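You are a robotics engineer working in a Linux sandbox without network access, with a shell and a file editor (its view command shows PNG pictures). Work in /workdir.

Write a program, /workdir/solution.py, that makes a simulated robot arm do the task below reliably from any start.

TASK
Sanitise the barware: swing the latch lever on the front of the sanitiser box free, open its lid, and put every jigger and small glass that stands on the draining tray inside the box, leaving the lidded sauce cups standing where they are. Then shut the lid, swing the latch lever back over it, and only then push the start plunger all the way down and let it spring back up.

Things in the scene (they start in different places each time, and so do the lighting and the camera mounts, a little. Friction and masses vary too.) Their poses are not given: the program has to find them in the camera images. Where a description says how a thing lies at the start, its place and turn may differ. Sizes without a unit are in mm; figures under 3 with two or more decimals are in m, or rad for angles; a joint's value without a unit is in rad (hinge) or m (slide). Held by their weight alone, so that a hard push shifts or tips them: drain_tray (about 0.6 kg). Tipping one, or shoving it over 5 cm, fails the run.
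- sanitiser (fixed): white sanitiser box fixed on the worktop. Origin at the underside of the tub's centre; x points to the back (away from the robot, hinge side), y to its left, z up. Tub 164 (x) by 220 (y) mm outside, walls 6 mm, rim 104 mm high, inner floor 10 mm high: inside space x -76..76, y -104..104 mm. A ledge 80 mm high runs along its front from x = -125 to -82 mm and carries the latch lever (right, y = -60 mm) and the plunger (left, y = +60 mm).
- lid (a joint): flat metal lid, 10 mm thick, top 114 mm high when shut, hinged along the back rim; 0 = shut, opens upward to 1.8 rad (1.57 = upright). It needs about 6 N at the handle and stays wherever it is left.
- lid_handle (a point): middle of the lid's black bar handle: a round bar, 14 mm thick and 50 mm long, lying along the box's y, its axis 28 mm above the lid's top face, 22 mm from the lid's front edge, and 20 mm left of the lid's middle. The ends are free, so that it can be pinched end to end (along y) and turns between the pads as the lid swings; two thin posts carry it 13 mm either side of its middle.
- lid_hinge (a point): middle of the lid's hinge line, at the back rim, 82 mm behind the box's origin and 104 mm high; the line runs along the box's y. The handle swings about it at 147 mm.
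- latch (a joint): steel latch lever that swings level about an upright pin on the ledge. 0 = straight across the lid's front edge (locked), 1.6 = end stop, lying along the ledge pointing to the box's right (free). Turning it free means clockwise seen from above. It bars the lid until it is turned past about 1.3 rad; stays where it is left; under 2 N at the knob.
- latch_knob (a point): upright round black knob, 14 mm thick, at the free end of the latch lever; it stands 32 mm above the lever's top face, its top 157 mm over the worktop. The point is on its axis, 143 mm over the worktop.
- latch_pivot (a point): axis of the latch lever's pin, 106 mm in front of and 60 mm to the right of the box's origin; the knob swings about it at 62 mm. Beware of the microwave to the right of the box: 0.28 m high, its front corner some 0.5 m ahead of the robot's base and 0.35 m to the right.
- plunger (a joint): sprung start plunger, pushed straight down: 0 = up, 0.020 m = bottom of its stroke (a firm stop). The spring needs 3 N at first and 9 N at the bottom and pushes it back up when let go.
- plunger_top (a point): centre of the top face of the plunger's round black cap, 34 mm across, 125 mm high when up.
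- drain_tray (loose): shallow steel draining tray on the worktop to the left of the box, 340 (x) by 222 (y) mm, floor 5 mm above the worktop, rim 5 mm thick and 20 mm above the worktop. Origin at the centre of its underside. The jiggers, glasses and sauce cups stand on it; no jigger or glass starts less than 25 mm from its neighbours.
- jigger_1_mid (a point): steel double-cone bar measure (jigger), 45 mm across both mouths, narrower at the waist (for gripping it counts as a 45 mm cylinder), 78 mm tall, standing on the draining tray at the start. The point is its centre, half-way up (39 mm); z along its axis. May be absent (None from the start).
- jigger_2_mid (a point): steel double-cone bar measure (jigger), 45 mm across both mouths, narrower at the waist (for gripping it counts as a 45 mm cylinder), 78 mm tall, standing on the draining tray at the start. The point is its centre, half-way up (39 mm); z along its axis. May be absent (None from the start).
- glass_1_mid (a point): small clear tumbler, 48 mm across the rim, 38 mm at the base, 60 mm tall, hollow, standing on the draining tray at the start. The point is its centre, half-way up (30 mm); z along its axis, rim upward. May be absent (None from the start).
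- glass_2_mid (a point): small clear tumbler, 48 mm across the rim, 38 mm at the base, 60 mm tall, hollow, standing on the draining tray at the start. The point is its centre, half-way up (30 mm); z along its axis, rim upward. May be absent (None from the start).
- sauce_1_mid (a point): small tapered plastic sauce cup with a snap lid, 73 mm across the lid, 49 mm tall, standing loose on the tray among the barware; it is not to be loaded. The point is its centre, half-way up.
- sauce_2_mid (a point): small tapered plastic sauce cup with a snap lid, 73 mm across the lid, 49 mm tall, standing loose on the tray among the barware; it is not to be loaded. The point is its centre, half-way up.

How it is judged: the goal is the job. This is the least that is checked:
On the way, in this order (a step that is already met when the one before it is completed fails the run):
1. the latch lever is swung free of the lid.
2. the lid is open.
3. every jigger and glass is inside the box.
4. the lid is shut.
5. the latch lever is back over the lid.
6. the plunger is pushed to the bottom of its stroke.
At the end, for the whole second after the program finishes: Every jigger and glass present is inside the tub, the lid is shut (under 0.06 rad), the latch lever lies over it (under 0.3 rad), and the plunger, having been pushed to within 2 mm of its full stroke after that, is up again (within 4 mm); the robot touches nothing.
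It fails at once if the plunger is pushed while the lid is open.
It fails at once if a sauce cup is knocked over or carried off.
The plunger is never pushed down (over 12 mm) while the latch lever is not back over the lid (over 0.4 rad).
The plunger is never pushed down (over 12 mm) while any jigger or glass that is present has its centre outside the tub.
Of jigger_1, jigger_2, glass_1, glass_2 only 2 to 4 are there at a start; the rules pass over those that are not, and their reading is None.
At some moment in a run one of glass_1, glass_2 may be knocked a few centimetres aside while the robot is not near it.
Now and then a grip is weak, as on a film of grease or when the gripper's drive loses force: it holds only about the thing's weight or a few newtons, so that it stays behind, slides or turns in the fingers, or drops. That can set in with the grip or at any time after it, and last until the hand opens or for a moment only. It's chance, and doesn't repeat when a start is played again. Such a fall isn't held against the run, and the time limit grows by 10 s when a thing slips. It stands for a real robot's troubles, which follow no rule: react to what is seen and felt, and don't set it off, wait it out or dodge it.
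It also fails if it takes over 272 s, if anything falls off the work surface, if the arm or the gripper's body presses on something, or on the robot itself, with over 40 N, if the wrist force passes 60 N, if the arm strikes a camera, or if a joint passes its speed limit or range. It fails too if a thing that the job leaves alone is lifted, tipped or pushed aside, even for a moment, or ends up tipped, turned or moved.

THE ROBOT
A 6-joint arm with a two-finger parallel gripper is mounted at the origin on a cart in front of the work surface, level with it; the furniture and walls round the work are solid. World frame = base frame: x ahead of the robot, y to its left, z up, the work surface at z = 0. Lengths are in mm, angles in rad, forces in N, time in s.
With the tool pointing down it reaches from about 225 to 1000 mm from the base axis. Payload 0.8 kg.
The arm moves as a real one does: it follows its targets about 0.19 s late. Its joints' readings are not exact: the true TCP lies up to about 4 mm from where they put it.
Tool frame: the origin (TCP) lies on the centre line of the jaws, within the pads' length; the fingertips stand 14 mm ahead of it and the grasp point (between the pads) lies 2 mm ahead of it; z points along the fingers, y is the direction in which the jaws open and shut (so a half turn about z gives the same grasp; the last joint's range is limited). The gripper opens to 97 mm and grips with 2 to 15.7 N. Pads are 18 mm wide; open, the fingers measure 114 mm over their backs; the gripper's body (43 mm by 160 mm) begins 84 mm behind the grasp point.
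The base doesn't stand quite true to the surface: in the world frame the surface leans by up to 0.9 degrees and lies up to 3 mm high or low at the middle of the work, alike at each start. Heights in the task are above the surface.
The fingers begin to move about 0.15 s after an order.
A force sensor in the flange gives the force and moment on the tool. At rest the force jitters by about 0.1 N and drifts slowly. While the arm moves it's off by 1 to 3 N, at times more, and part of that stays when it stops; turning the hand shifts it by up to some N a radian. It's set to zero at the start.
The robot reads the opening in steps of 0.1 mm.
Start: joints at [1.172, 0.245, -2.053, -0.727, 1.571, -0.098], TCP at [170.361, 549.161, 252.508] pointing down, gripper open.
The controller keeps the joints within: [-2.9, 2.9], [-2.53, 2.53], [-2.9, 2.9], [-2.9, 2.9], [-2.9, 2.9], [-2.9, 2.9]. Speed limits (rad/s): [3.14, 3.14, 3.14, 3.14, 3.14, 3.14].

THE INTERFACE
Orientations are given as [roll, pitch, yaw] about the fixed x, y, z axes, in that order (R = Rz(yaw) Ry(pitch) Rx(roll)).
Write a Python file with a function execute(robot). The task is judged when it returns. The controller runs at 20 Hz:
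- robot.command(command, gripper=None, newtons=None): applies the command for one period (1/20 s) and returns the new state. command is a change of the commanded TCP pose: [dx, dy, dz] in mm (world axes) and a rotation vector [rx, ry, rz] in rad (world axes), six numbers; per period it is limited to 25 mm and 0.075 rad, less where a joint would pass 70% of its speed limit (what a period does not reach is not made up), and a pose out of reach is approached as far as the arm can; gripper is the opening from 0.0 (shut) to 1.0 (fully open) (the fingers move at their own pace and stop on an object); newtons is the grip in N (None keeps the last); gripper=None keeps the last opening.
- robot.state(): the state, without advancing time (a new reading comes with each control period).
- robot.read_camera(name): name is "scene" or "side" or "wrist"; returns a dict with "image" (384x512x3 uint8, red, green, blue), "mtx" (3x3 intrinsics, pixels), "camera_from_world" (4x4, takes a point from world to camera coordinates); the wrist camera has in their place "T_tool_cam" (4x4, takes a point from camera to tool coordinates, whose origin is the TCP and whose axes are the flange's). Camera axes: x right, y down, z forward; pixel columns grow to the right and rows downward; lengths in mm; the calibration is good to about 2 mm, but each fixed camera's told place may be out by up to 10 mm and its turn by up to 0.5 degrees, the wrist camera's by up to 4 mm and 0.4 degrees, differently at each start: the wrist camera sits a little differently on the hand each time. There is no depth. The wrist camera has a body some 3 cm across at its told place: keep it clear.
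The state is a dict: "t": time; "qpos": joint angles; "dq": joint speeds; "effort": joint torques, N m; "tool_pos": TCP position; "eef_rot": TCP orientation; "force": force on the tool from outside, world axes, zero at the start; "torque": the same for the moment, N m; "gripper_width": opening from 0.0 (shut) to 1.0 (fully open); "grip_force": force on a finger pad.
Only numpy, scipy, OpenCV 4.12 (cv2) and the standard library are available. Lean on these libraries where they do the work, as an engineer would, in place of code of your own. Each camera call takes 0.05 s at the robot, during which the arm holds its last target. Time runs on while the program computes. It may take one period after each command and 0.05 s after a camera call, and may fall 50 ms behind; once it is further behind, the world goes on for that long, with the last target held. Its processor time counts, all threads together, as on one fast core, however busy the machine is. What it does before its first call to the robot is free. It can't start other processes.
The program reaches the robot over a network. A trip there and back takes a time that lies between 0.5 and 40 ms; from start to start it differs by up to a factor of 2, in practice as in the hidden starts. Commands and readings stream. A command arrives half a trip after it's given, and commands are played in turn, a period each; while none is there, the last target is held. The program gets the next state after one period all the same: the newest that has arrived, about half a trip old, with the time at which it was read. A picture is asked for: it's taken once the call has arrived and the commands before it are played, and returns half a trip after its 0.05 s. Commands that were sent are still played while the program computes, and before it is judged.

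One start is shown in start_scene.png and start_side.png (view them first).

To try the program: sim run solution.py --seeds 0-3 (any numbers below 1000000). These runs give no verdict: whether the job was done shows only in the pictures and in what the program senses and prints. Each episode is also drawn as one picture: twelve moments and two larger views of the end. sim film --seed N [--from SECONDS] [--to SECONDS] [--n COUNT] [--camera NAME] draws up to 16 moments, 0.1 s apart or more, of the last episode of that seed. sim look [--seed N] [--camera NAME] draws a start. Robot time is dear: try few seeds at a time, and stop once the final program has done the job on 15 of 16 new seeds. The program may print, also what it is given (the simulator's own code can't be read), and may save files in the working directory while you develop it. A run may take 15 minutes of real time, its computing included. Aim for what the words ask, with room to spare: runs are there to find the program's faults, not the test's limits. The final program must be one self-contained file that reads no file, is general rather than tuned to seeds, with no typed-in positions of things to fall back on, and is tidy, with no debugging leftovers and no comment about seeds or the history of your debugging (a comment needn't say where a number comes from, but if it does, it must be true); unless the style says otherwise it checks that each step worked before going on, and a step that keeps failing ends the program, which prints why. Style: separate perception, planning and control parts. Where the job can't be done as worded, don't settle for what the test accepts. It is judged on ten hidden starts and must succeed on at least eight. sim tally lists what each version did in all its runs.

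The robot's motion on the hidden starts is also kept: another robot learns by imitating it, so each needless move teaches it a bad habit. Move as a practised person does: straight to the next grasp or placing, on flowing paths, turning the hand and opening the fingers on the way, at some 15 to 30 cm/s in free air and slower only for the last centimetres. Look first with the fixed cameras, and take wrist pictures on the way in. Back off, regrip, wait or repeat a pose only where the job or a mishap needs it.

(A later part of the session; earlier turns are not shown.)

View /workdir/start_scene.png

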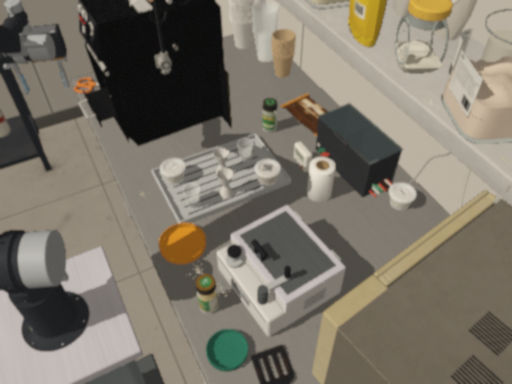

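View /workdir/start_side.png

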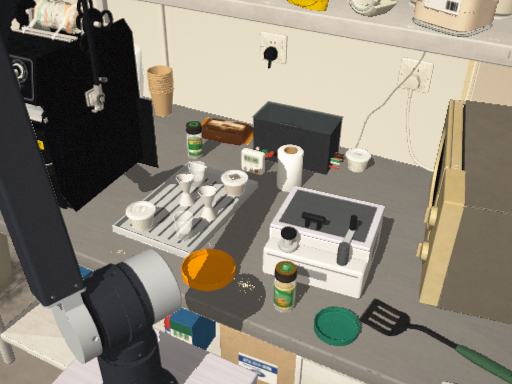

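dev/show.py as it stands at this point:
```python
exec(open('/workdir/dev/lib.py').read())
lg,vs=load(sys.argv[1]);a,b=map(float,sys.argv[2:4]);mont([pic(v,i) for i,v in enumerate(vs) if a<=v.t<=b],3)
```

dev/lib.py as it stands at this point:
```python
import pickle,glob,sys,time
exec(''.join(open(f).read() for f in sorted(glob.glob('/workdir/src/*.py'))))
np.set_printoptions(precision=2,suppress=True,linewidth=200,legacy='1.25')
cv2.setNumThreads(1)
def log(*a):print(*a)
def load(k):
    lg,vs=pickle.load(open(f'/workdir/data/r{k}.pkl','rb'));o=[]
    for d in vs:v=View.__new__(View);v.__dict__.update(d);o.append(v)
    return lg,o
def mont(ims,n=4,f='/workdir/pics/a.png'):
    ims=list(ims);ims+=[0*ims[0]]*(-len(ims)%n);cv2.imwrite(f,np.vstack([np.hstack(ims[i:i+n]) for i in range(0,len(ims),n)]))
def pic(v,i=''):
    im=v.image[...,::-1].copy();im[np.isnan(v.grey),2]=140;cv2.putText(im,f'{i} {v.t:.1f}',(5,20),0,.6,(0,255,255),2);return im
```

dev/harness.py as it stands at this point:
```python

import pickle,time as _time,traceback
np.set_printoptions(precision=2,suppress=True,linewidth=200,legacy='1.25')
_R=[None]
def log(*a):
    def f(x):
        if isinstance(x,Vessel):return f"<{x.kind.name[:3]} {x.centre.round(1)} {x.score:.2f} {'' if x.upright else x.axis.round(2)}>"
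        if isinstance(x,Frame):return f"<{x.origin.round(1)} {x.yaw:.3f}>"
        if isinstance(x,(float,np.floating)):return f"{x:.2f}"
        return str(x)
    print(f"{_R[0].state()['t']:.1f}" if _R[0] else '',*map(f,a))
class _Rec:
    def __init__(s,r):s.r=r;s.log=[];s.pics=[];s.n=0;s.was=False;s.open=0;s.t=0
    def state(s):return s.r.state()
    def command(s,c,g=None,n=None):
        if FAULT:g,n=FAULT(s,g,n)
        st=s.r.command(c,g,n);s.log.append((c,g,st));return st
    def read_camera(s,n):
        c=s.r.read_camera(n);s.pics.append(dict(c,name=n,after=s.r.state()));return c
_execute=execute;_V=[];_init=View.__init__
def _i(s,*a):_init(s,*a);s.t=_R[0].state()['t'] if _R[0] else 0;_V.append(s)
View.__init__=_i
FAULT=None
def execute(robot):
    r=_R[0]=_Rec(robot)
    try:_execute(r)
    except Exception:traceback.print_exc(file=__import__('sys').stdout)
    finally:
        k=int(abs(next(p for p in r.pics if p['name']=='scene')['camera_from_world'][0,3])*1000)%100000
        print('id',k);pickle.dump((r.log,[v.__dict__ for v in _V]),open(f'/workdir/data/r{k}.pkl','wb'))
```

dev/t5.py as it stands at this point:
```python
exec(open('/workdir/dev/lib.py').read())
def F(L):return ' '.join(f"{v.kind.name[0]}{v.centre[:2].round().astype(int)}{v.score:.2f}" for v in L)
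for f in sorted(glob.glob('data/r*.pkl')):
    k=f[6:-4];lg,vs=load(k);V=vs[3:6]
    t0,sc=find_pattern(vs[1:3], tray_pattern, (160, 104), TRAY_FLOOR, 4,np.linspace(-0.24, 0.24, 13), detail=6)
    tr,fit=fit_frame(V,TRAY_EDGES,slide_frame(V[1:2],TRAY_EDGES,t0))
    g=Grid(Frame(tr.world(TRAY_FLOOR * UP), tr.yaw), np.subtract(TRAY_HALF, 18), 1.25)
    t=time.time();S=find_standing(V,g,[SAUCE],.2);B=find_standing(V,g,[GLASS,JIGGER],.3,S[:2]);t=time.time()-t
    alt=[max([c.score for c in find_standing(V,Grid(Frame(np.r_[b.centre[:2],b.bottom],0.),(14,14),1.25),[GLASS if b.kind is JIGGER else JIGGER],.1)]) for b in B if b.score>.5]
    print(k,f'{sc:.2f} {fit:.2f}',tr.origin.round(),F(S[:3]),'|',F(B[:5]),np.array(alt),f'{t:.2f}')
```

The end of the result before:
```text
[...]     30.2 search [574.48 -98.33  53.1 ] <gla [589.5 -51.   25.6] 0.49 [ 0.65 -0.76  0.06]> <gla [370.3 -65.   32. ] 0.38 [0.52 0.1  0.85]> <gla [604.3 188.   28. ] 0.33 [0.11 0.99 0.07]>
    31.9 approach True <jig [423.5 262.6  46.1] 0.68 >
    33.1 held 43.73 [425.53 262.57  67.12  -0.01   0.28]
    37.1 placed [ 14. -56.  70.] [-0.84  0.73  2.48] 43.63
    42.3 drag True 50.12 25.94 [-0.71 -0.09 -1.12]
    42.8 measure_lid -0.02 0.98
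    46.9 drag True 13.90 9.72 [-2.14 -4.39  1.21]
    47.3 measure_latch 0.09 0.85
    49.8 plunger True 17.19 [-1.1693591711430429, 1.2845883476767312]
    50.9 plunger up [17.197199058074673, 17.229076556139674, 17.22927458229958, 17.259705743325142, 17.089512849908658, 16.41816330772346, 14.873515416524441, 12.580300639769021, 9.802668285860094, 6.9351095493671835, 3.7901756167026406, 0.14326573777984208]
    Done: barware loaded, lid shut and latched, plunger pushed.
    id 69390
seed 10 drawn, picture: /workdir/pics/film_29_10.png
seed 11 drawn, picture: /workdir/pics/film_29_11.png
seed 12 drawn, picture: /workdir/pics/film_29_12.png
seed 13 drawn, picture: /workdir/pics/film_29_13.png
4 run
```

```bash
cd /workdir; sed -i "s/\[v.__dict__ for v in _V\]/[{a:(np.packbits(np.isnan(b)) if a=='grey' else b) for a,b in v.__dict__.items() if a not in('edges','in_sight')} for v in _V[:85]]/" dev/harness.py
python3 - <<'E'
s=open('dev/lib.py').read()
s=s.replace("v.__dict__.update(d);o.append(v)","v.__dict__.update(d);o.append(v)\n    for v in o:\n        if v.grey.ndim==1:m=np.unpackbits(v.grey).reshape(384,512)>0;v.grey=np.log(cv2.cvtColor(v.image.astype('f4'),cv2.COLOR_RGB2GRAY)+40);v.grey[m]=np.nan")
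open('dev/lib.py','w').write(s)
E
ls -la data | tail -12; rm data/r{75683,51088,64920,69390}.pkl
a=$(sim film --seed 10 --from 34.8 --to 43 --n 12 --camera side | cut -d' ' -f2); b=$(sim film --seed 12 --from 24.5 --to 35.5 --n 12 --camera wrist| cut -d' ' -f2); cp $a pics/b.png; cp $b pics/c.png; python3 dev/show.py 68258 1 3.5
```

View /workdir/pics/b.png

View /workdir/pics/c.png

View /workdir/pics/a.png

```text
-rw-r--r-- 1 agent agent 30889728 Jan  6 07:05 r63371.pkl
-rw-r--r-- 1 agent agent 67108864 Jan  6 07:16 r64920.pkl
-rw-r--r-- 1 agent agent 33653548 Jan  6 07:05 r66106.pkl
-rw-r--r-- 1 agent agent 36459267 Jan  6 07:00 r66179.pkl
-rw-r--r-- 1 agent agent 30865527 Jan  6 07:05 r68258.pkl
-rw-r--r-- 1 agent agent 25232849 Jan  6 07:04 r68862.pkl
-rw-r--r-- 1 agent agent 67108864 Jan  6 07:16 r69390.pkl
-rw-r--r-- 1 agent agent 67108864 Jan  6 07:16 r75683.pkl
-rw-r--r-- 1 agent agent 10764377 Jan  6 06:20 s0.pkl
-rw-r--r-- 1 agent agent 10764377 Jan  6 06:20 s1.pkl
-rw-r--r-- 1 agent agent 10764377 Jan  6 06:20 s2.pkl
-rw-r--r-- 1 agent agent 10764377 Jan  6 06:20 s3.pkl
```

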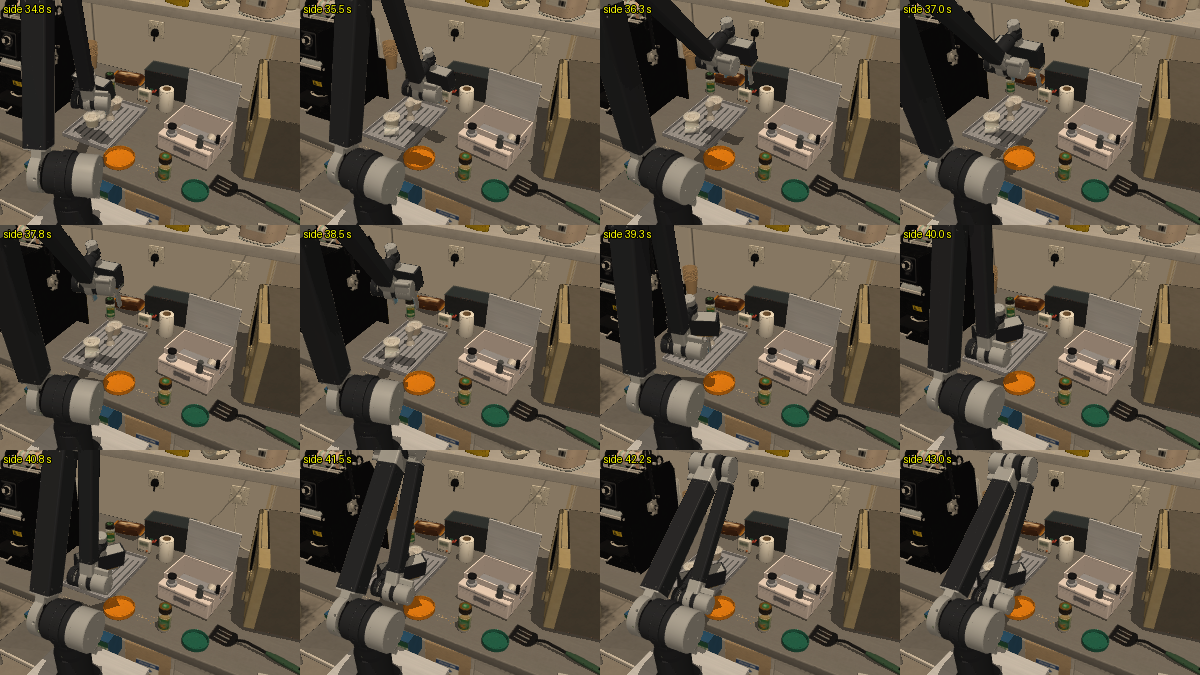

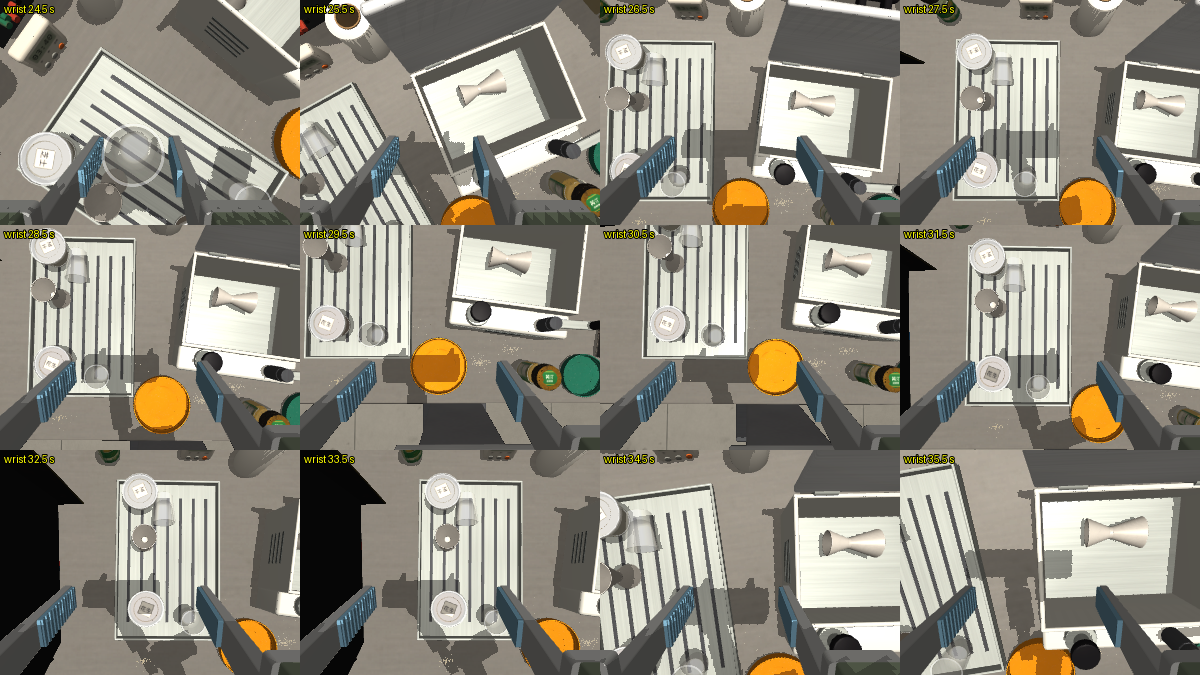

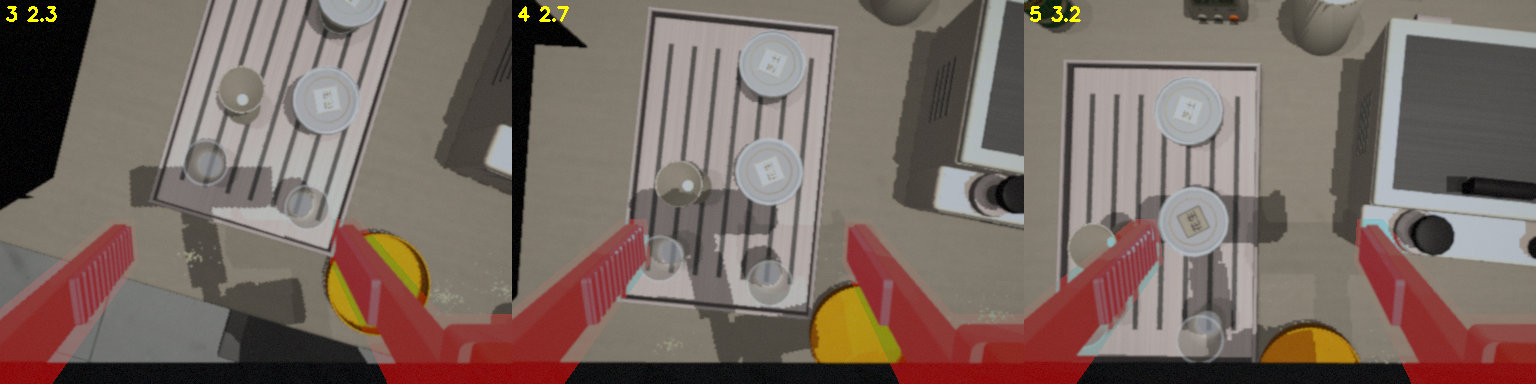

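```bash
cd /workdir; a=$(sim film --seed 10 --from 34.8 --to 37.2 --n 12 --camera wrist | cut -d' ' -f2); cp $a pics/b.png
cat > dev/t8.py <<'E'
exec(open('/workdir/dev/lib.py').read())
for f in sorted(glob.glob('data/r*.pkl')):
    k=f[6:-4];lg,vs=load(k);V=vs[3:6]
    tr,fit=fit_frame(V,TRAY_EDGES,Frame(np.array([521,230,0.]),0.));S=find_on_tray(V,tr,[SAUCE],.5)[:2];B=find_on_tray(V,tr,[GLASS,JIGGER],.5,S)
    def warm(P):
        o=[]
        for v in V:
            c=cv2.remap(v.image,np.float32(v.project(P[None])),None,1)[np.isfinite(v.sample(P[None]))].astype(float);o+=list((c[:,0]-c[:,2])/(c[:,0]+c[:,2]+1))
        return np.mean(o)
    w=warm(tr.world(corners(np.arange(-150,151,10),np.arange(-98,99,14),[5])))
    print(k,sorted((b.kind.name[0],round(warm(b.centre+corners(range(-12,13,3),range(-12,13,3),[b.kind.height/2]))-w,3)) for b in B))
E
python3 dev/t8.py
```

View /workdir/pics/b.png

```text
62573 [('g', 0.005), ('g', 0.007), ('j', 0.042), ('j', 0.042)]
63371 [('g', 0.001), ('g', 0.005), ('j', 0.041), ('j', 0.044)]
66106 [('g', 0.002), ('g', 0.004), ('j', 0.033), ('j', 0.038)]
66179 [('g', 0.007), ('g', 0.008), ('j', 0.032), ('j', 0.033)]
68258 [('g', -0.007), ('g', -0.004), ('j', 0.044)]
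68862 [('g', 0.007), ('j', 0.04)]
```

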